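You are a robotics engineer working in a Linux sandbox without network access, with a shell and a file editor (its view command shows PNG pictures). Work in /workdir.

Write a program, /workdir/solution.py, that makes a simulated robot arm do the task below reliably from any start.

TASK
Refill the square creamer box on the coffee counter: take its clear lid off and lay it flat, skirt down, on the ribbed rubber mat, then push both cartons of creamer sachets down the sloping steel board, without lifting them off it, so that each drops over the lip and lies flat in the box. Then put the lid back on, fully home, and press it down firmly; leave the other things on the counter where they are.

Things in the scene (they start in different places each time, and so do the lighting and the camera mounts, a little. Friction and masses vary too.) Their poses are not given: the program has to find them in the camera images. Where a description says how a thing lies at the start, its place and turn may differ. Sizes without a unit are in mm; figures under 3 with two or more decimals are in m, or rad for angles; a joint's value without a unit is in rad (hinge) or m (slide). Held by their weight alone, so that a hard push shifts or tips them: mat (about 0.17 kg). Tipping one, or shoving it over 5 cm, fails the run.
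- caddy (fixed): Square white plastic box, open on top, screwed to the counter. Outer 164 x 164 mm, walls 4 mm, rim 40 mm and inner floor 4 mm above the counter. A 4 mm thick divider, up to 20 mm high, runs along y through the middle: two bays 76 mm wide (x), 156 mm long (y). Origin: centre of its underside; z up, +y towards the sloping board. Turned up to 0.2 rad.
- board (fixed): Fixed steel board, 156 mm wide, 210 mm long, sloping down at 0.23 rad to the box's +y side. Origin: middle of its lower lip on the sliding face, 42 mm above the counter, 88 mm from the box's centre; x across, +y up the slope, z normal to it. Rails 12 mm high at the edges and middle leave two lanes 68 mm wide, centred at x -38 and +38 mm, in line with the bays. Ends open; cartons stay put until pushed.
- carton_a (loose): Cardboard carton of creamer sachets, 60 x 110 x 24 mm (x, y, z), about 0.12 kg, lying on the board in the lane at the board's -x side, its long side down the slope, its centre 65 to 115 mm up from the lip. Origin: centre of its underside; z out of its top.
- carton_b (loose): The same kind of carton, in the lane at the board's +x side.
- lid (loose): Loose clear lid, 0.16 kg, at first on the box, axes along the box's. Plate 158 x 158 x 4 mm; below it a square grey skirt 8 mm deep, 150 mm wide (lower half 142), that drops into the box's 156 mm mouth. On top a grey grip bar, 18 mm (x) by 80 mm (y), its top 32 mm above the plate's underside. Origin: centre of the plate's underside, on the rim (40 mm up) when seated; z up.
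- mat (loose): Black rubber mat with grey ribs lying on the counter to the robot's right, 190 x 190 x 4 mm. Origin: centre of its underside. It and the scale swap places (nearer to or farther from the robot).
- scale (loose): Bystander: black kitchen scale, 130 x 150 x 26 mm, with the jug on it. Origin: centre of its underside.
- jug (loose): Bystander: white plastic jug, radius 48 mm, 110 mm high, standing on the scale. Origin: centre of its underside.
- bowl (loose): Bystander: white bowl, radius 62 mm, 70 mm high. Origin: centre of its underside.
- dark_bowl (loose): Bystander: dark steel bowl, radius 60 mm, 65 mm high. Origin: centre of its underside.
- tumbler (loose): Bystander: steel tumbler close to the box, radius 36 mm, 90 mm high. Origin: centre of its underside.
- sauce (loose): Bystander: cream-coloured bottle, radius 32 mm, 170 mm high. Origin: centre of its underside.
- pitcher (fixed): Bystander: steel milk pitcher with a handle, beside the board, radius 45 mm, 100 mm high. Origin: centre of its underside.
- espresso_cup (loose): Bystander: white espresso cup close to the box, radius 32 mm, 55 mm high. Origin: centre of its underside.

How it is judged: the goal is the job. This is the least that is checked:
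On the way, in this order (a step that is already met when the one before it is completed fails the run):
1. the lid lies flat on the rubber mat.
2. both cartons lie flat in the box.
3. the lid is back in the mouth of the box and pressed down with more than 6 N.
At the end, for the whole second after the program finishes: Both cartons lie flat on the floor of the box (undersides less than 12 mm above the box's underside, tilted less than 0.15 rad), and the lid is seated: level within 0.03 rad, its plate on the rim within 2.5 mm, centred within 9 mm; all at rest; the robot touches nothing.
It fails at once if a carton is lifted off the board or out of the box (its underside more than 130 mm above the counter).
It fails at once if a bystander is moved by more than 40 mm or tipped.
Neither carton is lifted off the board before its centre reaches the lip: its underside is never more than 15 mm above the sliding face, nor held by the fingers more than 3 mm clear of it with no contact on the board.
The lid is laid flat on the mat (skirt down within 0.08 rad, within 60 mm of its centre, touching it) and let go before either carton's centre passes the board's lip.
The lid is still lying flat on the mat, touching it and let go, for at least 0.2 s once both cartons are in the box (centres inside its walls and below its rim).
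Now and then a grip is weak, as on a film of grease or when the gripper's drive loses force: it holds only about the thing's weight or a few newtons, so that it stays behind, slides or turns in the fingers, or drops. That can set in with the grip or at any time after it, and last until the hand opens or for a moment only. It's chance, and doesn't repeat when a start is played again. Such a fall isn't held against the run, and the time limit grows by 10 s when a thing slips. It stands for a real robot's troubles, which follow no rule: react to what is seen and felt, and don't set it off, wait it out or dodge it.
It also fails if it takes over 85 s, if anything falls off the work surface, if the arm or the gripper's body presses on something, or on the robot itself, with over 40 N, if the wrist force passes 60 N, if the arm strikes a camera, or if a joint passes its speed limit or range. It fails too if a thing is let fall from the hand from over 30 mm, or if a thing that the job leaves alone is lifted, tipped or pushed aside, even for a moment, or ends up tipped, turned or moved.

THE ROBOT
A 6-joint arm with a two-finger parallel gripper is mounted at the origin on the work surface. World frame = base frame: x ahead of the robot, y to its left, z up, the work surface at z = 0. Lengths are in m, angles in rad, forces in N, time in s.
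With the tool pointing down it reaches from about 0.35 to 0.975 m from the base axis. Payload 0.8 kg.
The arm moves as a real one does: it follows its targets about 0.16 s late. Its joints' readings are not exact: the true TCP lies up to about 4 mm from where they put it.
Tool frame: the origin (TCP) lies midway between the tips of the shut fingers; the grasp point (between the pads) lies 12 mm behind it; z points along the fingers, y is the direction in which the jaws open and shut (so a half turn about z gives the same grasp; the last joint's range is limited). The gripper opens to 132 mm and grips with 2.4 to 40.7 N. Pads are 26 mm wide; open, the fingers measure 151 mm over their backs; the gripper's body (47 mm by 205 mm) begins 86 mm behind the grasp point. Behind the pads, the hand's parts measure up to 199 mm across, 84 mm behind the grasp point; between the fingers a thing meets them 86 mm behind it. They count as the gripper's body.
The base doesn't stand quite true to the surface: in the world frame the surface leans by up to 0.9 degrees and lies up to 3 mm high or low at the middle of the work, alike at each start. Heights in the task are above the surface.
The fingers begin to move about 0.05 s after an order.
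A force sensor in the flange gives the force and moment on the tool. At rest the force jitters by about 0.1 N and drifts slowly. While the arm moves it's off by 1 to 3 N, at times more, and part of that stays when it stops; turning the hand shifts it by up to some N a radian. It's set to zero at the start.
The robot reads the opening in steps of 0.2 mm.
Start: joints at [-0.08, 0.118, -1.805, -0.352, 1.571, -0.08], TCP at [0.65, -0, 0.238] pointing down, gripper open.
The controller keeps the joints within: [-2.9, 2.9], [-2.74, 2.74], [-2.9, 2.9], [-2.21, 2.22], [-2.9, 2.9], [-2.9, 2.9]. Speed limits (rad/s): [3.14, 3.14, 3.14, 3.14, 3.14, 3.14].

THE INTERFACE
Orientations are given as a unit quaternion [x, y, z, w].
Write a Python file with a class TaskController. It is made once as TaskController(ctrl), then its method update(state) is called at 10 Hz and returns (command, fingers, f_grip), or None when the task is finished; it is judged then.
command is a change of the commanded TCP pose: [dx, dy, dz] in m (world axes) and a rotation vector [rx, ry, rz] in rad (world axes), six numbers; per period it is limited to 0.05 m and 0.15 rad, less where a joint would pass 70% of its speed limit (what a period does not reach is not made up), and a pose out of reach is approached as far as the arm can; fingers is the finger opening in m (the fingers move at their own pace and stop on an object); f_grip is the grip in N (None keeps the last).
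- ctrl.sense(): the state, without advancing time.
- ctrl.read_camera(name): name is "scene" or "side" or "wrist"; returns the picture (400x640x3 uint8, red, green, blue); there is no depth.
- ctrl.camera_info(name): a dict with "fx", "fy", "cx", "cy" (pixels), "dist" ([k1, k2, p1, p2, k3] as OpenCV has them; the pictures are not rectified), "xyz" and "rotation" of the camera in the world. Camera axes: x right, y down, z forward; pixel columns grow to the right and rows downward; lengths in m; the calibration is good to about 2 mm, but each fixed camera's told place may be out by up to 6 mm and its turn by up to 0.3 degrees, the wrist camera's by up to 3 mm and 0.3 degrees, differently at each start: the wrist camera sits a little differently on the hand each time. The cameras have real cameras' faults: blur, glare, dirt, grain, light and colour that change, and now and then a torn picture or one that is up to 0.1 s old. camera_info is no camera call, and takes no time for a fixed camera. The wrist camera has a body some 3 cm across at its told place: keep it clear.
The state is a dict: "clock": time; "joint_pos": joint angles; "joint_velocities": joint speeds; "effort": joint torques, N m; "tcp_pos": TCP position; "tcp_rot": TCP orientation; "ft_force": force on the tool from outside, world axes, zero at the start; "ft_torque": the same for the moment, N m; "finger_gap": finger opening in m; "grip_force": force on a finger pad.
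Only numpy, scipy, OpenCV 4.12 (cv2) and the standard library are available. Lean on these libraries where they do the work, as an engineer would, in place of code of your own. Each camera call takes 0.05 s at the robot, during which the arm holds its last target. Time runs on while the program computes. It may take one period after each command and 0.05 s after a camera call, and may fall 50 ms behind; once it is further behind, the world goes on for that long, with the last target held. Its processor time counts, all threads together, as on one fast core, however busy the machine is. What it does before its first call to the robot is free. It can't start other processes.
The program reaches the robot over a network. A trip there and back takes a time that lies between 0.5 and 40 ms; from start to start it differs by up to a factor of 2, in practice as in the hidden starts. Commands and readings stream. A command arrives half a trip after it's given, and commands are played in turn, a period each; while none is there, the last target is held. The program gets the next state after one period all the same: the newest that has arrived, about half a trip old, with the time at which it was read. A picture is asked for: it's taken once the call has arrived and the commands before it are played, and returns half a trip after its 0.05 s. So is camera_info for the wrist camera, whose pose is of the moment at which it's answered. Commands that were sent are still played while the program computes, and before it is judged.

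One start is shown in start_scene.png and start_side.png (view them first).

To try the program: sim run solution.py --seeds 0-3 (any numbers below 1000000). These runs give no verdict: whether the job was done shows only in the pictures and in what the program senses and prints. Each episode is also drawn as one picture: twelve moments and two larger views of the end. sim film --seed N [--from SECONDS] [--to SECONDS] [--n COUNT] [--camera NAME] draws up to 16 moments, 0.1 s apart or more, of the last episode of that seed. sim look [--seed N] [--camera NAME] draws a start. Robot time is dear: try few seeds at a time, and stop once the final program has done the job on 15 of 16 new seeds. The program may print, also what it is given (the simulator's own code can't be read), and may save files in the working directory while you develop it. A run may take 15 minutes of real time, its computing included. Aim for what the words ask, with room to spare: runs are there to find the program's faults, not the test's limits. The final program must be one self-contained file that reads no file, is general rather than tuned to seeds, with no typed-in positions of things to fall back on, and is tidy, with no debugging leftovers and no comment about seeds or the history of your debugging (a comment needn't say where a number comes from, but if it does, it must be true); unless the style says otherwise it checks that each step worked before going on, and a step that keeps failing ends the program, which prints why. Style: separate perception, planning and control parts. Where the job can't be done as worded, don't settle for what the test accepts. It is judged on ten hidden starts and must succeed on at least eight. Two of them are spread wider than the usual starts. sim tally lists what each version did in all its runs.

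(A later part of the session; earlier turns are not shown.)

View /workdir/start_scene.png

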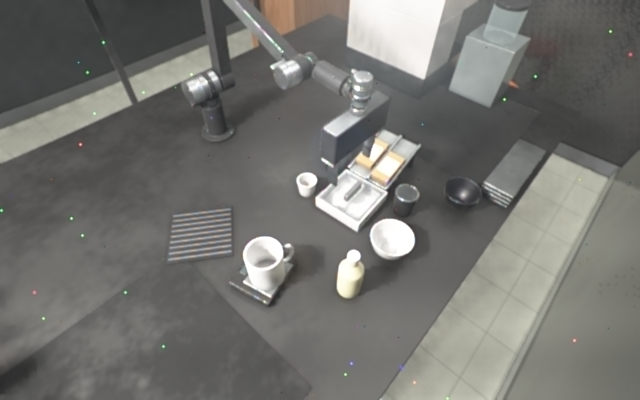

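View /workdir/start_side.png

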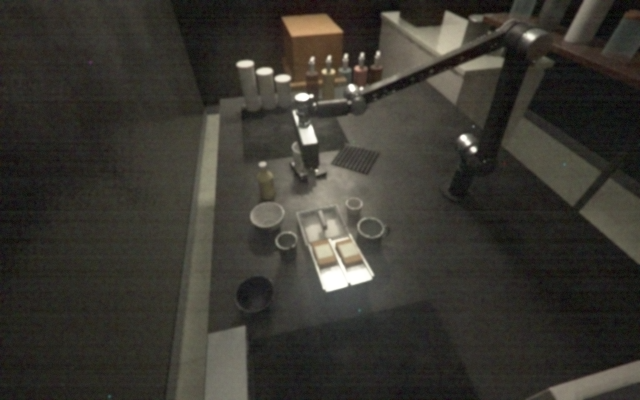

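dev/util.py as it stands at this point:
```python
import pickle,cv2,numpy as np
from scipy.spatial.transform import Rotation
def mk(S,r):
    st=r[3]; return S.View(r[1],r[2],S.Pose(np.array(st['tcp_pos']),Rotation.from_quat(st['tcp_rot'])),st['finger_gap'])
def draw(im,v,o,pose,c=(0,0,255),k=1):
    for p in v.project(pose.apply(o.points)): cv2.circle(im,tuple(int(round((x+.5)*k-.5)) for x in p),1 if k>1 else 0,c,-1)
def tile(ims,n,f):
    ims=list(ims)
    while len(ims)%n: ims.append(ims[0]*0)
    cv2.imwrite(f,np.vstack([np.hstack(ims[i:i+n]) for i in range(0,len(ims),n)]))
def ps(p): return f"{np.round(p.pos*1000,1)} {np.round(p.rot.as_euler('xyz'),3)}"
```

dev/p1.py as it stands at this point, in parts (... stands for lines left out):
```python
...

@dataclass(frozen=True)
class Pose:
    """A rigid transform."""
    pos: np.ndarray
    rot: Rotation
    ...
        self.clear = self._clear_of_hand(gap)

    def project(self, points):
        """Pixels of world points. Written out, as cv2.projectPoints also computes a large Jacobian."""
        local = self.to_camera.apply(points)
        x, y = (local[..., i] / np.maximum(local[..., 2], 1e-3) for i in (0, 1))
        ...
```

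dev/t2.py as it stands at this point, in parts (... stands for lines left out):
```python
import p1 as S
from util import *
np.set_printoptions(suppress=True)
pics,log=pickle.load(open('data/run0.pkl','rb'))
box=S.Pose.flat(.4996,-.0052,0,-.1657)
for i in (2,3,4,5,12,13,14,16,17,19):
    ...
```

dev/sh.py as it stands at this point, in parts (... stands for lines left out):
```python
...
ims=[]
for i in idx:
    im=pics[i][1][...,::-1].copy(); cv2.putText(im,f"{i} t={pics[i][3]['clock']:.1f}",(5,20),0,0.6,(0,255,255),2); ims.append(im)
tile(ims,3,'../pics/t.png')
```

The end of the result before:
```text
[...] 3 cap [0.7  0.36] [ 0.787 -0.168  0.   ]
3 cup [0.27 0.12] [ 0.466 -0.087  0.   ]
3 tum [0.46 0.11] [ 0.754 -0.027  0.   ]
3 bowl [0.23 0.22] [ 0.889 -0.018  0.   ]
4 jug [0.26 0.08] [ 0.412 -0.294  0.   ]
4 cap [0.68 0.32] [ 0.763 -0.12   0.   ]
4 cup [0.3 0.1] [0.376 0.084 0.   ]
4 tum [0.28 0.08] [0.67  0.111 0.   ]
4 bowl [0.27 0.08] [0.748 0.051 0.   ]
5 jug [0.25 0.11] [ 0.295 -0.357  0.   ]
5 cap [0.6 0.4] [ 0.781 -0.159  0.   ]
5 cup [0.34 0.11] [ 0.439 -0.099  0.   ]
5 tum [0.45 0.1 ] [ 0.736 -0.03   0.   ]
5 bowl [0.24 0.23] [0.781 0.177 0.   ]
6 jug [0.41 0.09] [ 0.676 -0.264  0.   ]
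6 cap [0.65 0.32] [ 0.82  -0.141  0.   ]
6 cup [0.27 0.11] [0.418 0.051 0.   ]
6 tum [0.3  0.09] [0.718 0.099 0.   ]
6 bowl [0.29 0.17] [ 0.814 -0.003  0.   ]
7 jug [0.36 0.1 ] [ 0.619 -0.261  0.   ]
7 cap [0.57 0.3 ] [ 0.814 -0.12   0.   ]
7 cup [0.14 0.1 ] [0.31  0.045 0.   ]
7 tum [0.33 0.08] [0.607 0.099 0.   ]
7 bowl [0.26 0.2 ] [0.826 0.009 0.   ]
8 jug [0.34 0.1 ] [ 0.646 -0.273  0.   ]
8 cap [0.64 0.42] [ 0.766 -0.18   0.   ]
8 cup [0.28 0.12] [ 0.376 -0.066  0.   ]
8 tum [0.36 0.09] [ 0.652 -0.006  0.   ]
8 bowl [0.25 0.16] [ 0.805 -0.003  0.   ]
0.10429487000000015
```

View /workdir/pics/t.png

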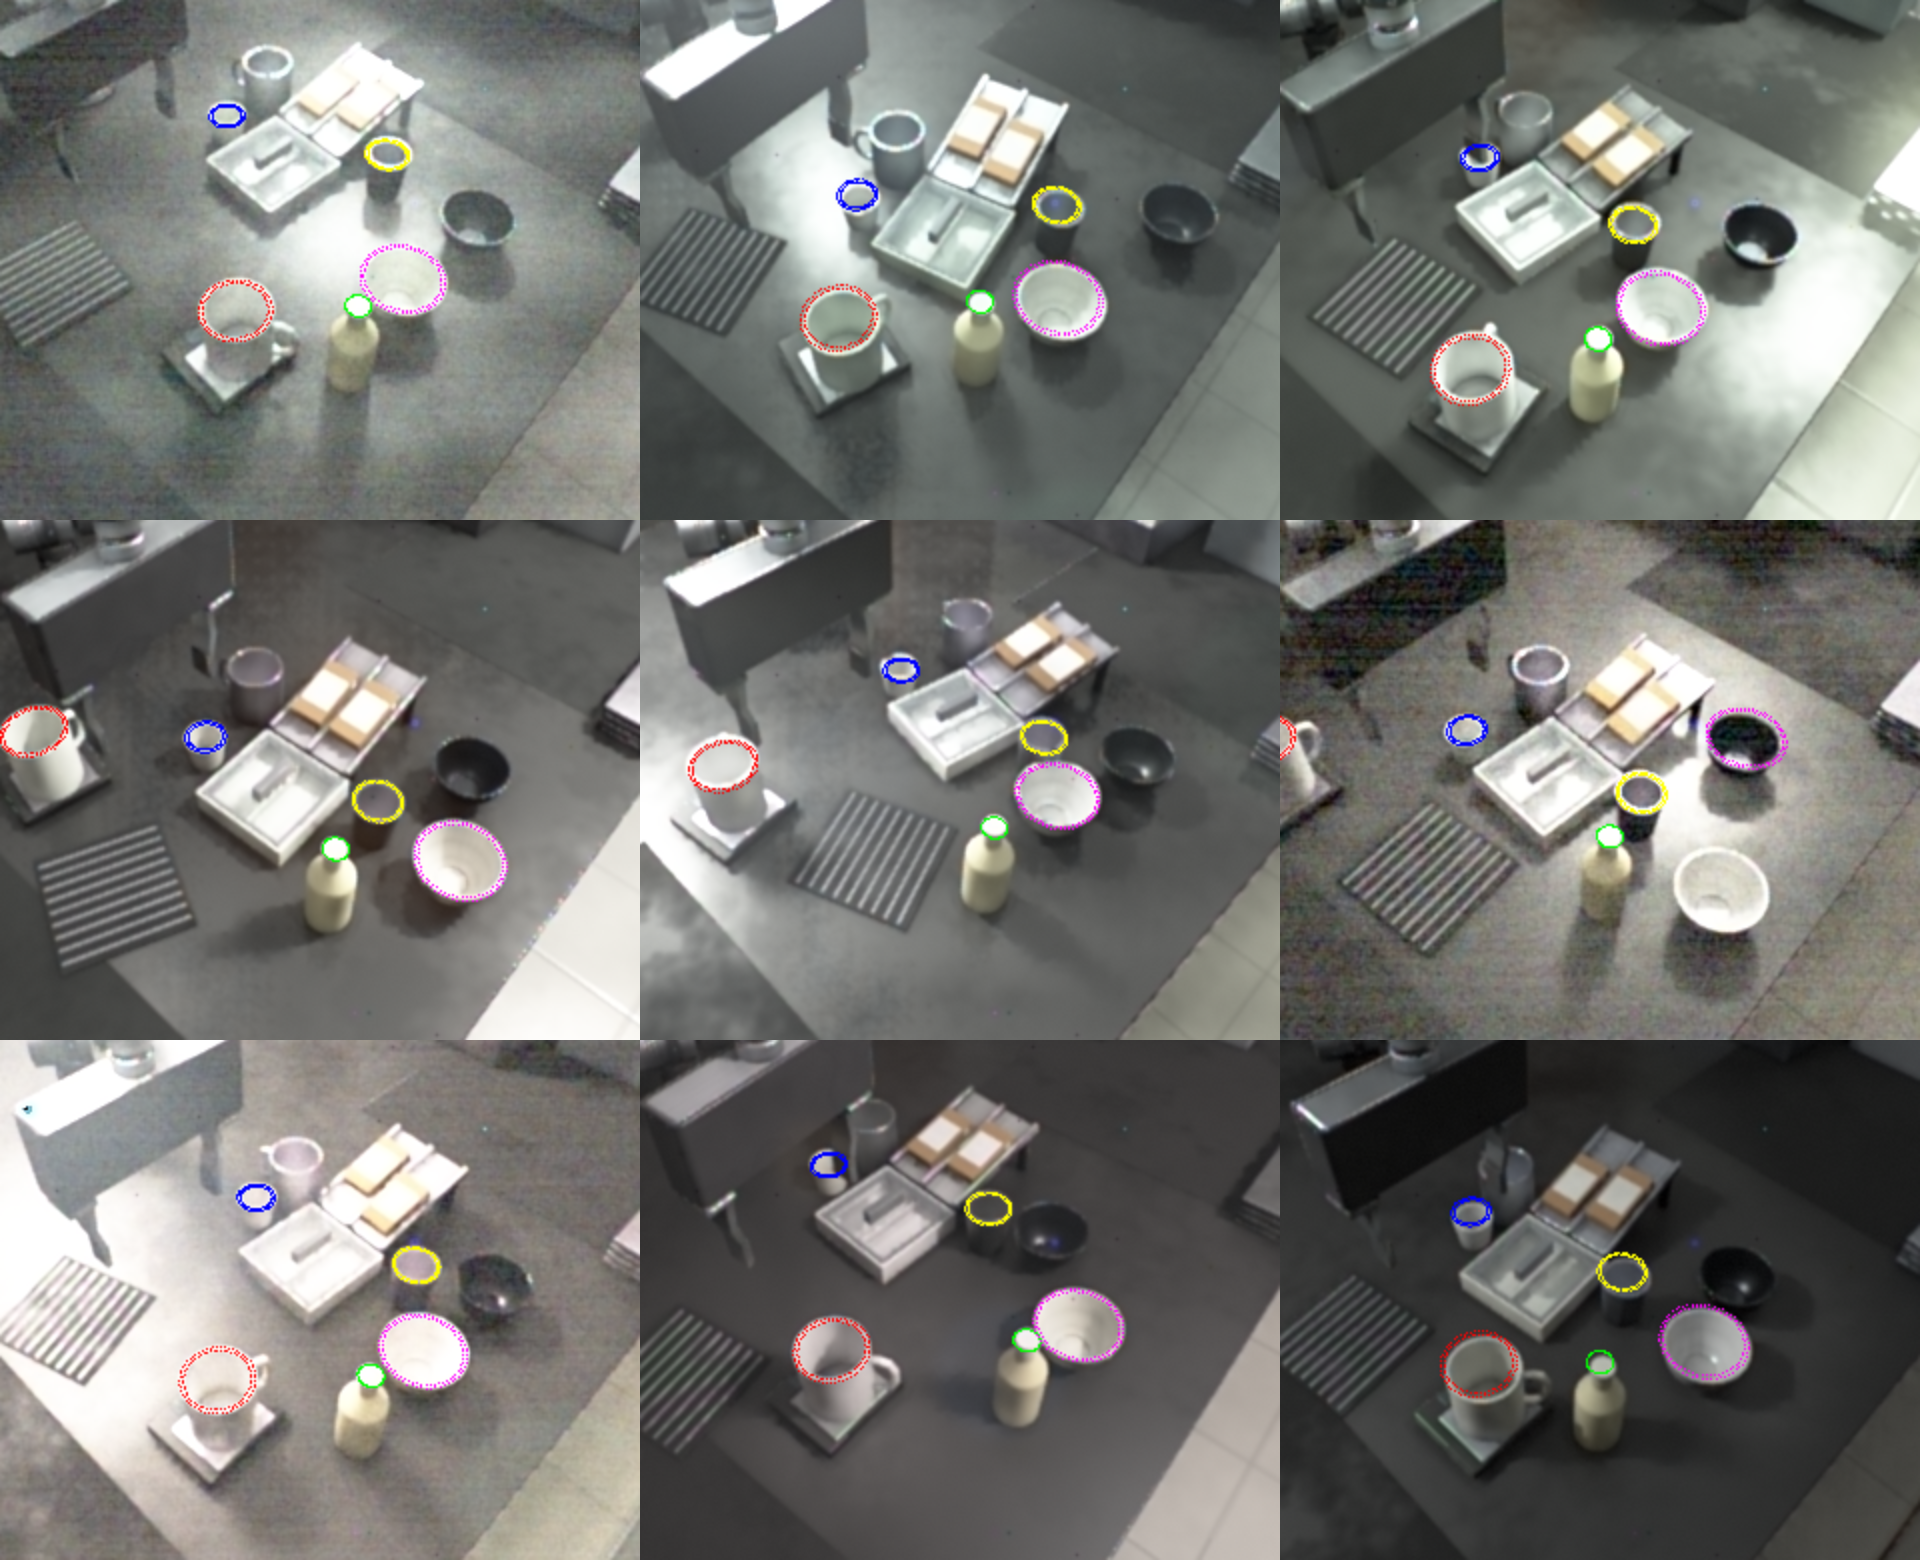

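```bash
cd /workdir; cat > solution.py <<'E'
"""Refill the creamer box: lid onto the mat, push both cartons in, lid back on, press it home.

Parts: geometry, perception (pictures -> poses), planning (poses -> hand poses and paths),
control (guarded arm motions) and the job, which runs the steps and checks each of them.
"""
import copy
import itertools
from dataclasses import dataclass

import cv2
import numpy as np
from scipy.spatial.transform import Rotation

cv2.setNumThreads(1)

# ----------------------------------------------------------------------------------------------
# Geometry (m, rad)
# ----------------------------------------------------------------------------------------------
UP = np.array([0.0, 0.0, 1.0])

BOX_HALF, MOUTH_HALF, BOX_RIM, BOX_FLOOR = 0.082, 0.078, 0.040, 0.004
LIP_Y, LIP_Z, BOARD_SLOPE, BOARD_LENGTH, BOARD_HALF = 0.088, 0.042, 0.23, 0.210, 0.078
RAIL_HEIGHT, LANE_X = 0.012, 0.038
CARTON_HALF_X, CARTON_HALF_Y, CARTON_HEIGHT = 0.030, 0.055, 0.024
LABEL_HALF_X, LABEL_HALF_Y = 0.026, 0.032
LID_HALF, LID_PLATE, SKIRT_HALF, SKIRT_STEP, SKIRT_DEPTH = 0.079, 0.004, 0.075, 0.004, 0.008
BAR_HALF_X, BAR_HALF_Y, BAR_TOP = 0.009, 0.040, 0.032
MAT_TOP, RIB_COUNT, RIB_PITCH, RIB_HALF_WIDTH, RIB_HALF_LENGTH = 0.004, 9, 0.020, 0.003, 0.090
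PAD_HALF_WIDTH, BODY_HALF, BODY_ABOVE_TCP = 0.013, (0.103, 0.024), 0.096


@dataclass(frozen=True)
class Pose:
    """A rigid transform."""
    pos: np.ndarray
    rot: Rotation

    @staticmethod
    def flat(x, y, z, yaw=0.0):
        return Pose(np.array([x, y, z], float), Rotation.from_rotvec(yaw * UP))

    @staticmethod
    def turn(*rotvec):
        return Pose(np.zeros(3), Rotation.from_rotvec(rotvec))

    def __mul__(self, other):
        return Pose(self.apply(other.pos), self.rot * other.rot)

    def inv(self):
        return Pose(-self.rot.inv().apply(self.pos), self.rot.inv())

    def apply(self, points):
        return np.asarray(points, float) @ self.rot.as_matrix().T + self.pos

    def shifted(self, offset):
        return Pose(self.pos + offset, self.rot)

    def at_height(self, z):
        return Pose(np.array([*self.pos[:2], z]), self.rot)

    def levelled(self):
        return Pose.flat(*self.pos, self.yaw)

    def towards(self, other, share):
        turn = (other.rot * self.rot.inv()).as_rotvec()
        return Pose(self.pos + share * (other.pos - self.pos), Rotation.from_rotvec(share * turn) * self.rot)

    @property
    def yaw(self):
        x_axis = self.rot.as_matrix()[:, 0]
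        return float(np.arctan2(x_axis[1], x_axis[0]))

    @property
    def tilt(self):
        return float(np.arccos(np.clip(self.rot.as_matrix()[2, 2], -1.0, 1.0)))


BOARD_IN_BOX = Pose.flat(0, LIP_Y, LIP_Z) * Pose.turn(BOARD_SLOPE, 0, 0)
SEAT_IN_BOX = Pose.flat(0, 0, BOX_RIM)


@dataclass(frozen=True)
class Bystander:
    """An upright cylinder to keep clear of."""
    centre: np.ndarray
    radius: float
    height: float


# ----------------------------------------------------------------------------------------------
# Perception: known outlines are searched for in the pictures, then fitted to the edges there
# ----------------------------------------------------------------------------------------------
class View:
    """One picture with its calibration and a mask of the pixels that show the scene."""

    def __init__(self, image, info):
        self.to_camera = Pose(np.array(info["xyz"]), Rotation.from_quat(info["rotation"])).inv()
        self.focal = np.array([info["fx"], info["fy"]])
        self.centre = np.array([info["cx"], info["cy"]])
        self.dist = np.array(info["dist"])
        self.rgb = cv2.GaussianBlur(image.astype(np.float32), (0, 0), 0.9) + 20.0
        self.tone = self.rgb.mean(axis=2)
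        self.clear = np.zeros_like(self.tone)
        self.clear[3:-3, 3:-3] = 1.0

    def mask_hand(self, hand, gap):
        finger = [(-0.004, 0.004), (0.014, 0.004), (-0.004, -0.032), (0.008, -0.1), (0.042, -0.1)]
        parts = [[(x, side * (gap / 2 + y), z) for x in (-0.017, 0.017) for y, z in finger] for side in (-1, 1)]
        parts.append([(x, y, -0.098) for x in (0.026, 0.0) for y in (-0.11, 0.11)])
        for part in parts:
            cv2.fillConvexPoly(self.clear, cv2.convexHull(self.project(hand.apply(part)).astype(np.int32)), 0.0)

    def by_warmth(self):
        """The same view with red over blue as its tone, in which cardboard stands out."""
        view = copy.copy(self)
        view.tone = 100.0 * self.rgb[..., 0] / self.rgb[..., 2]
        return view

    def project(self, points):
        """Pixels of world points. Written out, as cv2.projectPoints also computes a large Jacobian."""
        local = self.to_camera.apply(points)
        x, y = (local[..., i] / np.maximum(local[..., 2], 1e-3) for i in (0, 1))
        k1, k2, p1, p2, k3 = self.dist
        r2 = np.minimum(x * x + y * y, 1.5)
        radial = 1 + r2 * (k1 + r2 * (k2 + r2 * k3))
        u = x * radial + 2 * p1 * x * y + p2 * (r2 + 2 * x * x)
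        v = y * radial + 2 * p2 * x * y + p1 * (r2 + 2 * y * y)
        return np.stack([u, v], axis=-1) * self.focal + self.centre


def sample(layer, pixels):
    return cv2.remap(layer, pixels.astype(np.float32), None, cv2.INTER_LINEAR)


class Outline:
    """Points on a thing's edges, in its own frame, each with the direction to the brighter side."""

    def __init__(self, points, tangents, brighter):
        self.points, self.tangents, self.brighter = (np.array(a, float) for a in (points, tangents, brighter))

    @staticmethod
    def line(start, end, brighter, spacing=0.006):
        start, end = np.array(start, float), np.array(end, float)
        length = np.linalg.norm(end - start)
        count = max(2, int(length / spacing))
        points = start + np.outer((np.arange(count) + 0.5) / count, end - start)
        return Outline(points, [(end - start) / length] * count, [brighter] * count)

    @staticmethod
    def rectangle(half_x, half_y, z, bright_inside=True, spacing=0.006):
        sign = -1.0 if bright_inside else 1.0
        sides = []
        for s in (-1, 1):
            sides.append(Outline.line((s * half_x, -half_y, z), (s * half_x, half_y, z), (sign * s, 0, 0), spacing))
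            sides.append(Outline.line((-half_x, s * half_y, z), (half_x, s * half_y, z), (0, sign * s, 0), spacing))
        return Outline.join(*sides)

    @staticmethod
    def circle(radius, z, bright_inside=True):
        angle = np.linspace(0, 2 * np.pi, 60, endpoint=False)
        outward = np.stack([np.cos(angle), np.sin(angle), 0 * angle], axis=1)
        return Outline(radius * outward + z * UP, np.cross(UP, outward), -outward if bright_inside else outward)

    @staticmethod
    def ring(radius, z):
        return Outline.join(Outline.circle(radius, z), Outline.circle(radius - 0.005, z, bright_inside=False))

    @staticmethod
    def join(*parts):
        return Outline(*(np.vstack([getattr(p, name) for p in parts]) for name in ("points", "tangents", "brighter")))

    def placed(self, pose):
        return Outline(pose.apply(self.points), pose.rot.apply(self.tangents), pose.rot.apply(self.brighter))


def search(views, outline, z, centre, reach, yaws=(0.0,), keep=1, cell=0.002):
    """The best (score, pose) matches of a level outline, its origin at height z, within reach of centre."""
    radius = int(np.linalg.norm(outline.points[:, :2], axis=1).max() / cell) + 2
    span = int(reach / cell)
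    axis = np.arange(-span - radius, span + radius + 1) * cell
    plane = z + outline.points[:, 2].mean()
    grid = np.stack(np.broadcast_arrays(centre[0] + axis, centre[1] + axis[:, None], plane), axis=-1)
    field, seen = np.zeros(grid.shape[:2] + (2,), np.float32), np.zeros(grid.shape[:2], np.float32)
    for view in views:
        pixels = view.project(grid)
        clear = cv2.erode(sample(view.clear, pixels), np.ones((3, 3)))
        slope = np.dstack(np.gradient(np.log(sample(view.tone, pixels) + 1.0))[::-1])
        field += slope * (clear / (np.linalg.norm(slope, axis=2) + 20 * cell))[..., None]
        seen += clear
    field /= np.maximum(seen, (len(views) + 1) / 2)[..., None]

    best = np.full((2 * span + 1,) * 2, -1.0, np.float32)
    best_yaw = np.zeros_like(best)
    for yaw in yaws:
        turned = outline.placed(Pose.flat(0, 0, 0, yaw))
        template = np.zeros((2 * radius + 1, 2 * radius + 1, 2), np.float32)
        cols, rows = (np.rint(turned.points[:, :2] / cell).astype(int) + radius).T
        np.add.at(template, (rows, cols), turned.brighter[:, :2] / len(rows))
        score = cv2.matchTemplate(field, template, cv2.TM_CCORR)
        best_yaw[score > best] = yaw
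        best = np.maximum(best, score)

    matches = []
    for _ in range(keep):
        _, score, _, (col, row) = cv2.minMaxLoc(best)
        x, y = centre[0] + (col - span) * cell, centre[1] + (row - span) * cell
        matches.append((score, Pose.flat(x, y, z, best_yaw[row, col])))
        cv2.circle(best, (col, row), int(0.012 / cell), -1.0, -1)
    return matches


def contrasts(view, outline, positions, rotations, step=0.002):
    """Contrast (-1..1, 0 where hidden) across each outline point, one row for each of many poses."""
    matrices = rotations.as_matrix().transpose(0, 2, 1)
    bright, dark = (view.project((outline.points + s * outline.brighter) @ matrices + positions[:, None])
                    for s in (step, -step))
    ratio = np.log((sample(view.tone, bright) + 1.0) / (sample(view.tone, dark) + 1.0))
    return ratio / (np.abs(ratio) + 0.06) * sample(view.clear, bright) * sample(view.clear, dark)


def likeliest(view, outline, positions, rotations, keep):
    """Of many poses, those at which the outline shows best."""
    scores = contrasts(view, outline, positions, rotations).mean(axis=1)
    return [Pose(positions[i], rotations[i]) for i in np.argsort(-scores)[:keep]]


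def edge_offsets(view, outline, window):
    """For each point of a placed outline: pixel, normal, pixels to its edge, that edge's weight, visibility."""
    pixels = view.project(outline.points)
    along = view.project(outline.points + 1e-3 * outline.tangents) - pixels
    along /= np.linalg.norm(along, axis=1, keepdims=True) + 1e-9
    normals = along[:, ::-1] * (-1, 1)
    towards = view.project(outline.points + 1e-3 * outline.brighter) - pixels
    normals *= np.sign(np.sum(normals * towards, axis=1, keepdims=True))

    steps = np.arange(-window - 1.0, window + 1.01, 0.5)
    rays = pixels[:, None] + steps[:, None] * normals[:, None]
    profile = np.mean([sample(view.tone, rays + k * along[:, None]) for k in (-2, 0, 2)], axis=0)
    visible = sample(view.clear, rays).min(axis=1) > 0.99
    rise = (profile[:, 2:] - profile[:, :-2]) / (profile.mean(axis=1, keepdims=True) + 1.0)
    left, middle, right = rise[:, :-2], rise[:, 1:-1], rise[:, 2:]
    steps = steps[2:-2]
    peaks = np.where((middle >= left) & (middle > right) & (middle > 0), middle, 0.0)
    pick = np.arange(len(pixels)), np.argmax(peaks * np.exp(-(steps / window) ** 2), axis=1)
    bend = np.minimum(left[pick] - 2 * middle[pick] + right[pick], -1e-6)
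    offsets = steps[pick[1]] + 0.5 * np.clip(0.5 * (left[pick] - right[pick]) / bend, -0.5, 0.5)
    weights = visible * peaks[pick] ** 2 / (peaks[pick] ** 2 + 0.012 ** 2)
    return pixels, normals, offsets, weights, visible


def refine(views, outline, pose, leeway, windows=(6, 4, 3, 2)):
    """Fit an outline to the pictures' edges; returns the share of it that they bear out, and the pose.

    leeway is how far off the given pose may be: x, y, z and the turns about these, in its own frame.
    """
    leeway = np.array(leeway, float)

    def moved(change):
        return pose * Pose(change[:3], Rotation.from_rotvec(change[3:]))

    change = np.zeros(6)
    for window in windows:
        placed = outline.placed(moved(change))
        nudged = np.array([moved(change + 1e-4 * unit).apply(outline.points) for unit in np.eye(6)])
        rows, misses, trust, shown = [], [], [], 0
        for view in views:
            pixels, normals, offsets, weights, visible = edge_offsets(view, placed, window)
            rows.append(np.sum((view.project(nudged) - pixels) * normals, axis=2).T * leeway / 1e-4)
            misses.append(offsets)
            trust.append(weights)
            shown += visible.sum()
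        rows, misses, trust = np.vstack(rows), np.concatenate(misses), np.concatenate(trust)
        used = np.divide(change, leeway, out=np.zeros(6), where=leeway > 0)
        step = np.zeros(6)
        for _ in range(5):
            weighted = rows.T * trust / (1 + ((misses - rows @ step) / (0.3 * window)) ** 2)
            step = np.linalg.solve(weighted @ rows + np.eye(6), weighted @ misses - used)
        change = change + step * leeway
    agreeing = np.sum(trust * (np.abs(misses - rows @ step) < 1.0))
    return agreeing / max(shown, 0.5 * len(outline.points)), moved(change)


def best_fit(fits):
    return max(fits, key=lambda fit: fit[0])


RIM = Outline.rectangle(BOX_HALF, BOX_HALF, BOX_RIM, spacing=0.004)
BOARD_EDGES = Outline.join(
    *(Outline.line((s * BOARD_HALF, 0, RAIL_HEIGHT), (s * BOARD_HALF, BOARD_LENGTH, RAIL_HEIGHT), (-s, 0, 0))
      for s in (-1, 1)),
    Outline.line((-BOARD_HALF, BOARD_LENGTH, 0), (BOARD_HALF, BOARD_LENGTH, 0), (0, -1, 0))).placed(BOARD_IN_BOX)
RIBS = Outline.join(*(Outline.rectangle(RIB_HALF_WIDTH, RIB_HALF_LENGTH, MAT_TOP).placed(Pose.flat(x, 0, 0))
                      for x in (np.arange(RIB_COUNT) - RIB_COUNT // 2) * RIB_PITCH))
CARTON = Outline.join(Outline.rectangle(CARTON_HALF_X, CARTON_HALF_Y, CARTON_HEIGHT, spacing=0.004),
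                      Outline.rectangle(LABEL_HALF_X, LABEL_HALF_Y, CARTON_HEIGHT, False, spacing=0.004))
PLATE = Outline.rectangle(LID_HALF, LID_HALF, LID_PLATE / 2, spacing=0.009)
SKIRT_OUTSIDE = Outline.rectangle(SKIRT_HALF, SKIRT_HALF, 0.0, spacing=0.009)
SKIRT_LEDGE = Outline.rectangle(*[SKIRT_HALF - SKIRT_STEP] * 2, 0.0, False, spacing=0.009)
SKIRT_INSIDE = Outline.rectangle(*[SKIRT_HALF - 2 * SKIRT_STEP] * 2, -0.006, False, spacing=0.009)
BAR = Outline.rectangle(BAR_HALF_X - 0.001, BAR_HALF_Y - 0.001, BAR_TOP, spacing=0.004)
LID = Outline.join(PLATE, SKIRT_OUTSIDE, SKIRT_LEDGE, SKIRT_INSIDE, BAR)

# Bystanders that the lid's way may pass: outline of the top, radius (with any handle), height.
BYSTANDERS = {"jug": (Outline.ring(0.048, 0.136), 0.085, 0.136),
              "sauce": (Outline.circle(0.016, 0.170), 0.032, 0.170),
              "tumbler": (Outline.ring(0.036, 0.090), 0.036, 0.090),
              "espresso cup": (Outline.ring(0.032, 0.055), 0.032, 0.055)}


def find_box(view, centre, reach):
    """The board beside the box tells it from other bright squares."""
    outline = Outline.join(RIM, BOARD_EDGES)
    matches = search([view], RIM, 0.0, centre, reach, np.arange(-0.36, 0.37, 0.04), keep=5)
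    return best_fit(refine([view], outline, pose, (0.01, 0.01, 0.004, 0, 0, 0.05), (4, 3, 2)) for _, pose in matches)


def measure_box(view, box):
    _, rough = search([view], RIM, box.pos[2], box.pos, 0.02, box.yaw + np.array([-0.02, 0, 0.02]))[0]
    return refine([view], RIM, rough, (0.005, 0.005, 0.004, 0, 0, 0.03), (4, 3, 2))


def find_mat(view, centre, reach):
    _, rough = search([view], RIBS, 0.0, centre, reach, np.arange(-1.57, 1.57, 0.06), cell=0.003)[0]
    _, pose = search([view], RIBS, 0.0, rough.pos, 0.05, rough.yaw + np.arange(-0.04, 0.05, 0.02))[0]
    return refine([view], RIBS, pose, (0.005, 0.005, 0.004, 0, 0, 0.03), (3, 2))


def find_bystanders(views, centre, reach):
    found = []
    for outline, radius, height in BYSTANDERS.values():
        _, pose = search(views, outline, 0.0, centre, reach, cell=0.003)[0]
        found.append(Bystander(pose.pos[:2], radius, height))
    return found


def carton_stations(lane):
    """Poses, in the box's frame, that a carton takes on its way: on the board, tipped over the wall, in the bay."""
    poses = [BOARD_IN_BOX * Pose.flat(lane, s, 0) for s in np.arange(-0.01, 0.16, 0.002)]
    for overhang in np.arange(CARTON_HALF_Y, 2 * CARTON_HALF_Y, 0.003):
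        pitch = np.arcsin((BOX_RIM - BOX_FLOOR) / overhang)
        poses.append(Pose.flat(lane, MOUTH_HALF, BOX_RIM) * Pose.turn(pitch, 0, 0)
                     * Pose.flat(0, CARTON_HALF_Y - overhang, 0))
    return poses + [Pose.flat(lane, y, BOX_FLOOR) for y in np.arange(-0.024, 0.025, 0.002)]


def find_carton(view, box, lane):
    """The carton of one lane, wherever it is on its way, in the box's frame."""
    view = view.by_warmth()
    stations = carton_stations(lane)
    shifts = np.arange(-0.008, 0.009, 0.002)
    positions = box.apply([pose.pos + (shift, 0, 0) for shift in shifts for pose in stations])
    rotations = box.rot * Rotation.concatenate([pose.rot for pose in stations] * len(shifts))
    score, pose = best_fit(refine([view], CARTON, pose, (0.004, 0.004, 0.003, 0.04, 0.04, 0.08), (4, 3, 2))
                           for pose in likeliest(view, CARTON, positions, rotations, keep=3))
    return score, box.inv() * pose


def measure_held_lid(view, expected):
    """The lid in the hand. The pads leave it free only to slide along the bar, to sink and to pitch."""
    grid = np.array(list(itertools.product((-0.003, 0, 0.003), np.arange(-0.021, 0.022, 0.003),
                                           np.arange(-0.02, 0.006, 0.005), np.arange(-0.4, 0.41, 0.1))))
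    rotations = expected.rot * Rotation.from_rotvec(np.outer(grid[:, 3], (1, 0, 0)))
    poses = likeliest(view, LID, expected.apply(grid[:, :3]), rotations, keep=4)
    return best_fit(refine([view], LID, pose, (0.003, 0.004, 0.004, 0.06, 0.003, 0.01), (5, 4, 3, 2))
                    for pose in poses)


def measure_lid_on_mat(view, expected):
    _, rough = search([view], LID, expected.pos[2], expected.pos, 0.02, expected.yaw + np.arange(-0.1, 0.11, 0.02))[0]
    return refine([view], LID, rough, (0.004, 0.004, 0.003, 0.02, 0.02, 0.03), (4, 3, 2))


def find_fallen_lid(views, near, box):
    fits = []
    for z in (0.01, 0.03, 0.05):
        for _, pose in search(views[:1], LID, z, near.pos, 0.1, near.yaw + np.arange(-0.5, 0.51, 0.04), keep=2):
            fits.append(refine(views, LID, pose, (0.01, 0.01, 0.01, 0.2, 0.2, 0.05), (8, 6, 4, 3, 2)))
    return best_fit(fits)


# ----------------------------------------------------------------------------------------------
# Planning: hand poses and paths
# ----------------------------------------------------------------------------------------------
HAND_DOWN = Pose.turn(np.pi, 0, 0)
HAND_ACROSS = Pose.flat(0, 0, 0, -np.pi / 2) * HAND_DOWN    # jaws along x, camera on the -y side
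GRIP_HEIGHT = LID_PLATE + 0.006     # fingertips above the lid's origin
TRAVEL_HEIGHT = 0.20                # of the empty hand, above everything on the counter
CARRY_HEIGHT = 0.115                # least height of the carried lid's skirt
PUSH_HEIGHT = 0.009                 # fingertips above the sliding face


def hand_over(frame, x=0.0, y=0.0, z=0.0):
    return frame * Pose.flat(x, y, z) * HAND_ACROSS


def survey_pose(y, attempt):
    """A high view over the counter's width at y; each further attempt looks from another place."""
    x_shift, y_shift = ((0.0, 0.0), (-0.08, -0.06), (0.06, 0.08))[attempt]
    return Pose.flat(0.62 + x_shift, y + y_shift, 0.41) * HAND_DOWN


def clearance(frame, half_sizes, bystander):
    """Gap, seen from above, between a rectangle and a bystander; negative where they overlap."""
    local = frame.inv().apply([*bystander.centre, 0.0])[:2]
    return np.linalg.norm(np.maximum(np.abs(local) - half_sizes, 0.0)) - bystander.radius


def plan_spot_on_mat(mat, box, bystanders):
    """Where the lid is laid: near the mat's middle, with room for the hand's body beside tall things.

    It is turned a little against the ribs, so that its edges can be told from them.
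    """
    z = mat.pos[2] + MAT_TOP + SKIRT_DEPTH
    square = mat.yaw + np.round((box.yaw - mat.yaw) / (np.pi / 2)) * np.pi / 2
    tall = [b for b in bystanders if b.height > z + BODY_ABOVE_TCP]

    def cost(spot):
        crowding = sum(max(0.0, 0.03 - clearance(spot, BODY_HALF, b)) for b in tall)
        return 3 * crowding + np.linalg.norm(spot.pos[:2] - mat.pos[:2]) + 0.01 * abs(spot.yaw - box.yaw)

    shifts = np.linspace(-0.02, 0.02, 5)
    return min((Pose.flat(mat.pos[0] + dx, mat.pos[1] + dy, z, square + skew)
                for dx, dy, skew in itertools.product(shifts, shifts, (-0.18, 0.18))), key=cost)


def plan_carry(start, goal, bystanders):
    """Level lid poses from above start to above goal: round the bystanders, or else over them."""
    shares = np.linspace(0, 1, 13)
    line = [start.levelled().towards(goal, share) for share in shares]
    sideways = np.cross(UP, goal.pos - start.pos)
    routes = []
    for bulge in np.linspace(-0.3, 0.3, 9):
        route = [pose.shifted(4 * share * (1 - share) * bulge * sideways) for share, pose in zip(shares, line)]
        gaps = np.array([[clearance(pose, LID_HALF, b) for pose in route] for b in bystanders])
        routes.append((np.maximum(0.02 - gaps, 0.0).sum() + 0.05 * abs(bulge), route, gaps.min(axis=1)))
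    _, route, gaps = min(routes, key=lambda entry: entry[0])
    skirt = max([CARRY_HEIGHT] + [b.height + 0.025 for b, gap in zip(bystanders, gaps) if gap < 0.02])
    return [pose.at_height(skirt + SKIRT_DEPTH) for pose in route]


def plan_push(box, lane, carton, further):
    """Hand poses: above the start, behind the carton, at the lip, past the box's wall.

    The fingers stand square to the board and go on until the carton's tail has cleared the wall.
    """
    board = box * BOARD_IN_BOX
    tail = (BOARD_IN_BOX.inv() * carton).apply((0, CARTON_HALF_Y, 0))[1]
    start = max(tail, 0.0) + PAD_HALF_WIDTH + 0.014
    at_lip = hand_over(board, lane, PAD_HALF_WIDTH, PUSH_HEIGHT)
    end = Pose(box.apply((lane, MOUTH_HALF - 0.010 - further, BOX_RIM + PUSH_HEIGHT)), at_lip.rot)
    return hand_over(board, lane, start, 0.055), hand_over(board, lane, start, PUSH_HEIGHT), at_lip, end


def lies_flat_in_box(carton):
    return (carton.tilt < 0.12 and carton.pos[2] < BOX_FLOOR + 0.009
            and abs(carton.pos[1]) < MOUTH_HALF - CARTON_HALF_Y + 0.003)


# ----------------------------------------------------------------------------------------------
# Control: motions are generators that yield one command per period
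# ----------------------------------------------------------------------------------------------
PERIOD = 0.1
OPEN, GRIP_FORCE = 0.132, 22.0
FORCE_LIMIT, TOUCH_FORCE, PRESS_FORCE = 16.0, 2.5, 14.0


class Failure(Exception):
    """The job cannot go on; the message says why."""


class Setback(Exception):
    """A step went wrong in a way that another try may mend."""


class Arm:
    """The arm, its fingers and its cameras. Every motion watches the wrist force and the grip."""

    def __init__(self, ctrl):
        self.ctrl = ctrl
        self.state = ctrl.sense()
        self.target = self.pose
        self.opening = OPEN
        self.holding = False

    @property
    def pose(self):
        return Pose(np.array(self.state["tcp_pos"]), Rotation.from_quat(self.state["tcp_rot"]))

    @property
    def force(self):
        return np.array(self.state["ft_force"])

    @property
    def gap(self):
        return self.state["finger_gap"]

    def step(self, target, force_limit=FORCE_LIMIT):
        command = np.r_[target.pos - self.target.pos, (target.rot * self.target.rot.inv()).as_rotvec()]
        self.target = target
        yield command, self.opening, GRIP_FORCE
        if self.holding and self.gap < BAR_HALF_X:
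            self.holding = False
            raise Setback("the lid slipped out of the fingers")
        if np.linalg.norm(self.force) > force_limit:
            raise Setback(f"the hand met something with {np.linalg.norm(self.force):.0f} N")

    def wait(self, seconds, force_limit=FORCE_LIMIT):
        for _ in range(round(seconds / PERIOD)):
            yield from self.step(self.target, force_limit)

    def follow(self, poses, speed=0.25, force_limit=FORCE_LIMIT):
        """One smooth motion through the poses, at about this mean speed."""
        poses = [self.target, *poses]
        legs = [max(np.linalg.norm(b.pos - a.pos), (b.rot * a.rot.inv()).magnitude() * speed / 0.9, 1e-6)
                for a, b in zip(poses, poses[1:])]
        marks = np.r_[0.0, np.cumsum(legs)]
        duration = max(marks[-1] / speed, np.sqrt(5.0 * marks[-1]))
        for time in np.linspace(0, 1, int(np.ceil(duration / PERIOD)) + 1)[1:]:
            place = np.interp(time * time * (3 - 2 * time) * marks[-1], marks, np.arange(len(poses)))
            leg = min(int(place), len(legs) - 1)
            yield from self.step(poses[leg].towards(poses[leg + 1], place - leg), force_limit)

    def move(self, goal, speed=0.25, force_limit=FORCE_LIMIT):
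        yield from self.follow([goal], speed, force_limit)

    def rise(self, z):
        if self.target.pos[2] < z:
            yield from self.move(self.target.at_height(z))

    def settle(self):
        """Wait for rest. Commands are relative, so a lasting error means that the target is not where it is thought."""
        yield from self.wait(0.2)
        for _ in range(10):
            before = self.pose
            yield from self.wait(PERIOD)
            if np.linalg.norm(self.pose.pos - before.pos) < 0.0006:
                break
        error = self.pose.inv() * self.target
        if np.linalg.norm(error.pos) > 0.005 or error.rot.magnitude() > 0.015:
            yield from self.wait(0.3)
            self.target = self.pose

    def back_off(self):
        """Take the load off the hand: back to where it really is, and a little higher."""
        offset = self.pose.pos - self.target.pos + 0.004 * UP
        yield from self.step(self.target.shifted(np.clip(offset, -0.025, 0.025)), np.inf)
        yield from self.wait(0.4, np.inf)

    def touch(self, depth):
        """Feel straight down, at most this far. Returns the height of contact and the force when free."""
        goal = self.target
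        yield from self.wait(0.4)
        free = []
        while self.target.pos[2] > goal.pos[2] - depth:
            free.append(self.force[2])
            drift = np.clip(0.15 * (goal.pos - self.pose.pos), -0.0003, 0.0003)
            yield from self.step(self.target.shifted((drift[0], drift[1], -0.011 * PERIOD)), 2 * FORCE_LIMIT)
            rest = np.median(free[-8:])
            if self.force[2] - rest > TOUCH_FORCE:
                yield from self.wait(PERIOD, 2 * FORCE_LIMIT)
                if self.force[2] - rest > TOUCH_FORCE:
                    return self.pose.pos[2], rest
        raise Setback("nothing was felt where a contact was expected")

    def press(self, rest):
        """From a touch, press on until the force is firm, and hold it."""
        for _ in range(20):
            yield from self.wait(PERIOD, 3 * FORCE_LIMIT)
            if self.force[2] - rest > PRESS_FORCE - 3.0:
                yield from self.wait(0.6, 3 * FORCE_LIMIT)
                if self.force[2] - rest > PRESS_FORCE - 4.0:
                    return
            yield from self.step(self.target.shifted(-0.0005 * UP), 3 * FORCE_LIMIT)
        raise Setback("the lid gave way under the press")

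    def grasp_bar(self):
        self.opening = 0.0
        yield from self.wait(0.3)
        for _ in range(12):
            before = self.gap
            yield from self.wait(PERIOD)
            if abs(self.gap - before) < 0.0005:
                break
        if abs(self.gap - 2 * BAR_HALF_X) > 0.005:
            raise Setback(f"the fingers closed to {self.gap * 1000:.0f} mm, not on the lid's bar")
        self.holding = True

    def release(self, opening):
        self.holding, self.opening = False, opening
        yield from self.wait(0.4, 2 * FORCE_LIMIT)

    def picture(self, camera="wrist"):
        view = View(self.ctrl.read_camera(camera), self.ctrl.camera_info(camera))
        if camera == "wrist":
            self.state = self.ctrl.sense()
            view.mask_hand(self.pose, self.gap)
        return view

    def look_from(self, pose):
        yield from self.move(pose)
        yield from self.settle()
        return self.picture()


# ----------------------------------------------------------------------------------------------
# The job
# ----------------------------------------------------------------------------------------------
TRIES = 4
GOOD_FIT = 0.5              # share of an outline that the picture must bear out
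GRASP_GAP, PRESS_GAP, PUSH_GAP = 0.07, 0.10, 0.02


class Job:
    """The steps in their order. Poses are kept as the wrist camera sees them."""

    def __init__(self, arm):
        self.arm = arm
        self.box = self.mat = self.lid = self.bystanders = None
        self.seated_touch = None    # height at which the fingertips meet the seated lid's plate
        self.touch_offset = None    # from a place as it is seen to where the hand meets it
        self.lid_in_hand = None

    def report(self, text):
        print(f"{self.arm.state['clock']:5.1f} s: {text}")

    def run(self):
        try:
            yield from self.survey()
            yield from self.retry("feeling the lid", self.feel_seated_lid)
            yield from self.retry("laying the lid on the mat", self.lid_to_mat)
            yield from self.retry("pushing the cartons in", self.push_cartons)
            yield from self.retry("putting the lid back", self.lid_to_box)
            self.report("done")
        except (Failure, Setback) as error:
            self.report(f"stopped: {error}")

    def retry(self, name, action):
        for attempt in range(TRIES):
            try:
                if attempt:
                    yield from self.arm.back_off()
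                yield from action(attempt)
                self.report(f"{name}: worked")
                return
            except Setback as setback:
                self.report(f"{name}: {setback}")
        yield from self.arm.back_off()
        raise Failure(f"{name} went wrong {TRIES} times")

    def look_until_found(self, name, poses, find):
        for pose in poses:
            view = yield from self.arm.look_from(pose)
            score, found = find(view)
            if score > GOOD_FIT:
                return found, view
        raise Failure(f"{name} was not found in the pictures")

    def survey(self):
        arm = self.arm

        def ground():
            return arm.pose.pos[:2] - (0.11, 0.0)

        self.mat, right = yield from self.look_until_found(
            "the mat", [survey_pose(-0.28, i) for i in range(3)], lambda view: find_mat(view, ground(), 0.27))
        fixed = [arm.picture("scene"), arm.picture("side")]
        rough, middle = yield from self.look_until_found(
            "the box", [survey_pose(0.0, i) for i in range(3)], lambda view: find_box(view, ground(), 0.24))
        self.bystanders = find_bystanders([right, middle, *fixed], (self.mat.pos + rough.pos) / 2, 0.42)
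        self.box, _ = yield from self.look_until_found(
            "the box's rim", [hand_over(rough, x, 0.04, TRAVEL_HEIGHT) for x in (0.0, 0.04, -0.04)],
            lambda view: measure_box(view, rough))
        self.lid = self.box * SEAT_IN_BOX

    def feel_seated_lid(self, attempt):
        """Touch the plate while the lid is still home: this ties the hand's heights to the camera's."""
        arm = self.arm
        arm.opening = PRESS_GAP
        above = hand_over(self.lid, z=LID_PLATE + 0.011 + 0.01 * attempt)
        yield from arm.follow([above.shifted(0.05 * UP), above], 0.2)
        self.seated_touch, _ = yield from arm.touch(0.028 + 0.01 * attempt)
        self.touch_offset = (self.seated_touch - self.lid.pos[2] - LID_PLATE) * UP
        yield from arm.step(arm.target.at_height(self.seated_touch + 0.006), 2 * FORCE_LIMIT)
        yield from arm.wait(0.3, 2 * FORCE_LIMIT)

    def fetch_lid(self, attempt):
        """Make sure that the lid is in the hand; after a setback it is first looked for."""
        arm = self.arm
        if arm.holding:
            return
        if attempt:
            yield from self.look_for_lid()
        grasp = hand_over(self.lid, z=GRIP_HEIGHT).shifted(self.touch_offset)
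        arm.opening = GRASP_GAP
        if np.linalg.norm(grasp.pos - arm.pose.pos) > 0.02:
            yield from arm.rise(TRAVEL_HEIGHT)
            yield from arm.move(grasp.at_height(TRAVEL_HEIGHT))
            yield from arm.move(hand_over(self.lid, z=GRIP_HEIGHT + 0.035).shifted(self.touch_offset))
        yield from arm.move(grasp, 0.05)
        yield from arm.wait(0.2)
        yield from arm.grasp_bar()
        self.lid_in_hand = (Pose.flat(0, 0, GRIP_HEIGHT) * HAND_ACROSS).inv()

    def look_for_lid(self):
        arm = self.arm
        yield from arm.release(OPEN)
        near = self.lid.levelled().at_height(0.0)
        yield from arm.rise(TRAVEL_HEIGHT)
        views = []
        for x, y in ((0.05, 0.02), (-0.05, 0.02), (0.0, 0.07)):
            views.append((yield from arm.look_from(hand_over(near, x, y, 0.25))))
            if len(views) > 1:
                score, lid = find_fallen_lid(views, near, self.box)
                self.report(f"fallen {score:.2f} {lid.pos.round(4)} {lid.rot.as_euler('xyz').round(3)}")
                if score > 0.3:
                    self.lid = lid
                    return
        raise Failure("the lid was not found after it left the hand")

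    def carry_lid(self, goal):
        """Lift the lid, carry it to above goal, and see how it sits in the hand by then."""
        arm = self.arm
        to_hand = self.lid_in_hand.inv()
        route = [lid * to_hand for lid in plan_carry(arm.target * self.lid_in_hand, goal, self.bystanders)]
        try:
            yield from arm.move(arm.target.shifted(0.012 * UP), 0.04)
            yield from arm.rise(route[0].pos[2])
            yield from arm.follow(route, 0.18)
            yield from arm.settle()
        finally:
            self.lid = arm.pose * self.lid_in_hand
        for _ in range(2):
            view = arm.picture()
            score, lid = measure_held_lid(view, arm.pose * self.lid_in_hand)
            self.report(f"held {score:.2f} {(arm.pose.inv()*lid).pos.round(4)} {lid.rot.as_euler('xyz').round(3)}")
            if score > GOOD_FIT:
                self.lid_in_hand = arm.pose.inv() * lid
                return
            yield from arm.move(arm.target.shifted(goal.rot.apply((0.0, -0.02, 0.0))))
            yield from arm.settle()
        self.report("the lid is not seen clearly in the hand; it is taken to sit as it was grasped")

    def lay_lid(self, goal, room):
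        """Lower the lid to room above goal, feel it down and let go. Returns how far above goal it stopped."""
        arm = self.arm
        hand = goal * self.lid_in_hand.inv()
        self.lid = goal
        yield from arm.follow([hand.shifted(0.07 * UP), hand.shifted(room * UP)], 0.12)
        contact, _ = yield from arm.touch(room + 0.012)
        yield from arm.step(arm.target.at_height(contact), 2 * FORCE_LIMIT)
        yield from arm.wait(0.2, 2 * FORCE_LIMIT)
        yield from arm.release(GRASP_GAP)
        return contact - hand.pos[2]

    def lid_to_mat(self, attempt):
        arm = self.arm
        spot = plan_spot_on_mat(self.mat, self.box, self.bystanders)
        yield from self.fetch_lid(attempt)
        yield from self.carry_lid(spot)
        above = yield from self.lay_lid(spot, 0.011)
        yield from arm.move(arm.target.shifted(0.04 * UP))
        arm.opening = OPEN
        view = yield from arm.look_from(hand_over(spot, y=0.03).at_height(TRAVEL_HEIGHT))
        score, lid = measure_lid_on_mat(view, spot)
        self.report(f"mat {above:.4f} {score:.2f} {(spot.inv()*lid).pos.round(4)} {lid.tilt:.3f}")
        if score < GOOD_FIT or lid.tilt > 0.07 or np.linalg.norm(lid.pos - self.mat.pos) > 0.05:
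            raise Setback("the lid is not seen lying flat on the mat")
        self.lid = lid.levelled()

    def look_at_cartons(self, y, z):
        """Both cartons, by lane, in the box's frame."""
        def find_both(view):
            fits = {lane: find_carton(view, self.box, lane) for lane in (-LANE_X, LANE_X)}
            for s, p in fits.values(): self.report(f"carton {s:.2f} {p.pos.round(4)} {p.rot.as_euler('xyz').round(3)}")
            return min(score for score, _ in fits.values()), {lane: pose for lane, (_, pose) in fits.items()}

        self.arm.opening = OPEN
        poses = [hand_over(self.box, x, y + dy, z + dz)
                 for x, dy, dz in ((0, 0, 0), (0.04, 0.03, 0.06), (-0.04, 0.0, 0.08))]
        cartons, _ = yield from self.look_until_found("a carton", poses, find_both)
        return cartons

    def push_cartons(self, attempt):
        arm = self.arm
        yield from arm.rise(TRAVEL_HEIGHT)
        cartons = yield from self.look_at_cartons(0.08, 0.28)
        arm.opening = PUSH_GAP
        for lane, carton in cartons.items():
            if lies_flat_in_box(carton):
                continue
            above, behind, at_lip, end = plan_push(self.box.shifted(self.touch_offset), lane, carton, 0.008 * attempt)
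            yield from arm.move(above)
            yield from arm.move(behind, 0.07)
            yield from arm.follow([at_lip, end], 0.045)
            yield from arm.wait(0.3)
            yield from arm.move(end.at_height(0.13))
        cartons = yield from self.look_at_cartons(0.04, TRAVEL_HEIGHT)
        if not all(lies_flat_in_box(carton) for carton in cartons.values()):
            raise Setback("a carton does not lie flat in the box")

    def lid_to_box(self, attempt):
        arm = self.arm
        seat = self.box * SEAT_IN_BOX
        yield from self.fetch_lid(attempt)
        yield from self.carry_lid(seat * Pose.flat(0, -0.035, 0))   # there the lid's front edge shows against the counter
        above = yield from self.lay_lid(seat, SKIRT_DEPTH + 0.007)
        self.report(f"box {above:.4f}")
        if above > 0.006:
            raise Setback("the lid's skirt came down on the rim")
        arm.opening = PRESS_GAP
        yield from arm.move(hand_over(seat).at_height(self.seated_touch + 0.008), 0.05)
        _, rest = yield from arm.touch(0.016)
        yield from arm.press(rest)
        proud = arm.pose.pos[2] - self.seated_touch
        self.report(f"pressed with {arm.force[2] - rest:.0f} N, plate {proud * 1000:+.1f} mm from its first height")
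        yield from arm.back_off()
        if abs(proud) > 0.0012:
            raise Setback("the lid is not fully home")
        yield from arm.rise(TRAVEL_HEIGHT)
        yield from arm.settle()


class TaskController:
    def __init__(self, ctrl):
        self.arm = Arm(ctrl)
        self.commands = Job(self.arm).run()

    def update(self, state):
        self.arm.state = state
        return next(self.commands, None)
E
cat > dev/mk.sh <<'E'
cd /workdir; cat solution.py $1 dev/hook.py > dev/v.py
E
cd dev; sed -i 's/^def mk.*/def mk(S,r):/; s/^    st=r\[3\]; return S.View.*/    st=r[3]; v=S.View(r[1],r[2]); v.hand=S.Pose(np.array(st["tcp_pos"]),Rotation.from_quat(st["tcp_rot"]))\n    if r[0]=="wrist": v.mask_hand(v.hand,st["finger_gap"])\n    return v/' util.py; sed -i '1a import sys; sys.path.insert(0,"/workdir"); sys.dont_write_bytecode=True; np.set_printoptions(suppress=True,linewidth=200)' util.py
cat > t4.py <<'E'
from util import *
import solution as S,time
pics,log=pickle.load(open('data/run0.pkl','rb'))
box=S.Pose.flat(.4996,-.0052,0,-.1657)
for i in (12,13,15,16,17):
    v=mk(S,pics[i])
    for l in (-.038,.038):
        t=time.process_time(); s,p=S.find_carton(v,box,l); print(i,round(s,2),ps(p),round(time.process_time()-t,2))
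ih=(S.Pose.flat(0,0,S.GRIP_HEIGHT)*S.HAND_ACROSS).inv()
for i in (5,6,7,8,18):
    v=mk(S,pics[i]); t=time.process_time(); s,p=S.measure_held_lid(v,v.hand*ih); print(i,round(s,2),ps(ih.inv()*v.hand.inv()*p),round(time.process_time()-t,2))
for i in (10,11):
    s,p=S.measure_lid_on_mat(mk(S,pics[i]),S.Pose.flat(.465,-.255,.012,-.166)); print(i,round(s,2),ps(p))
v=mk(S,pics[17]); s,p=S.find_carton(v,box,.038); im=cv2.resize(pics[17][1][...,::-1],None,fx=3,fy=3); draw(im,v,S.CARTON,box*p,k=3)
v=mk(S,pics[10]); s,p=S.measure_lid_on_mat(v,S.Pose.flat(.465,-.255,.012,-.166)); im2=cv2.resize(pics[10][1][...,::-1],None,fx=3,fy=3); draw(im2,v,S.LID,p,k=3)
tile([im[:800,600:1400],im2[:800,500:1300]],2,'../pics/t.png')
E
python3 t4.py
```

View /workdir/pics/t.png

```text
12 0.88 [-38.5 182.6  61. ] [0.169 0.024 0.017] 0.04
12 0.87 [ 41.1 182.8  62. ] [ 0.173 -0.015 -0.028] 0.03
13 0.7 [-39.2  43.6  20.1] [ 0.432  0.002 -0.002] 0.03
13 0.15 [ 38.1 104.9  46.2] [ 0.228 -0.002  0.003] 0.04
15 0.63 [-40.8  18.7   0.1] [-0.05   0.037  0.011] 0.03
15 0.78 [41.5 43.8 20.3] [ 0.44  -0.006 -0.004] 0.04
16 0.56 [-39.1  20.8   2.4] [ 0.019  0.002 -0.001] 0.03
16 0.7 [41.1 20.3  0.8] [ 0.047 -0.001  0.001] 0.03
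17 0.81 [-38.   18.2   0.3] [-0.05  -0.023 -0.003] 0.03
17 0.88 [41.9 17.3  0.9] [-0.021 -0.008 -0.007] 0.03
5 0.45 [-0.7 -4.6  3.4] [ 0.001  0.    -0.003] 0.16
6 0.65 [-0.6 -0.8  3.7] [-0.018 -0.    -0.002] 0.1
7 0.65 [-0.7 -0.7  4. ] [-0.016 -0.    -0.002] 0.1
8 0.58 [-0.5 -0.7  4.1] [-0.003  0.001 -0.002] 0.11
18 0.38 [-0.7 -6.5  4.4] [-0.008  0.001 -0.   ] 0.11
10 0.66 [ 467.6 -257.5   12.9] [-0.011 -0.    -0.191]
11 0.63 [ 467.8 -256.9   12.6] [-0.012 -0.004 -0.194]
```

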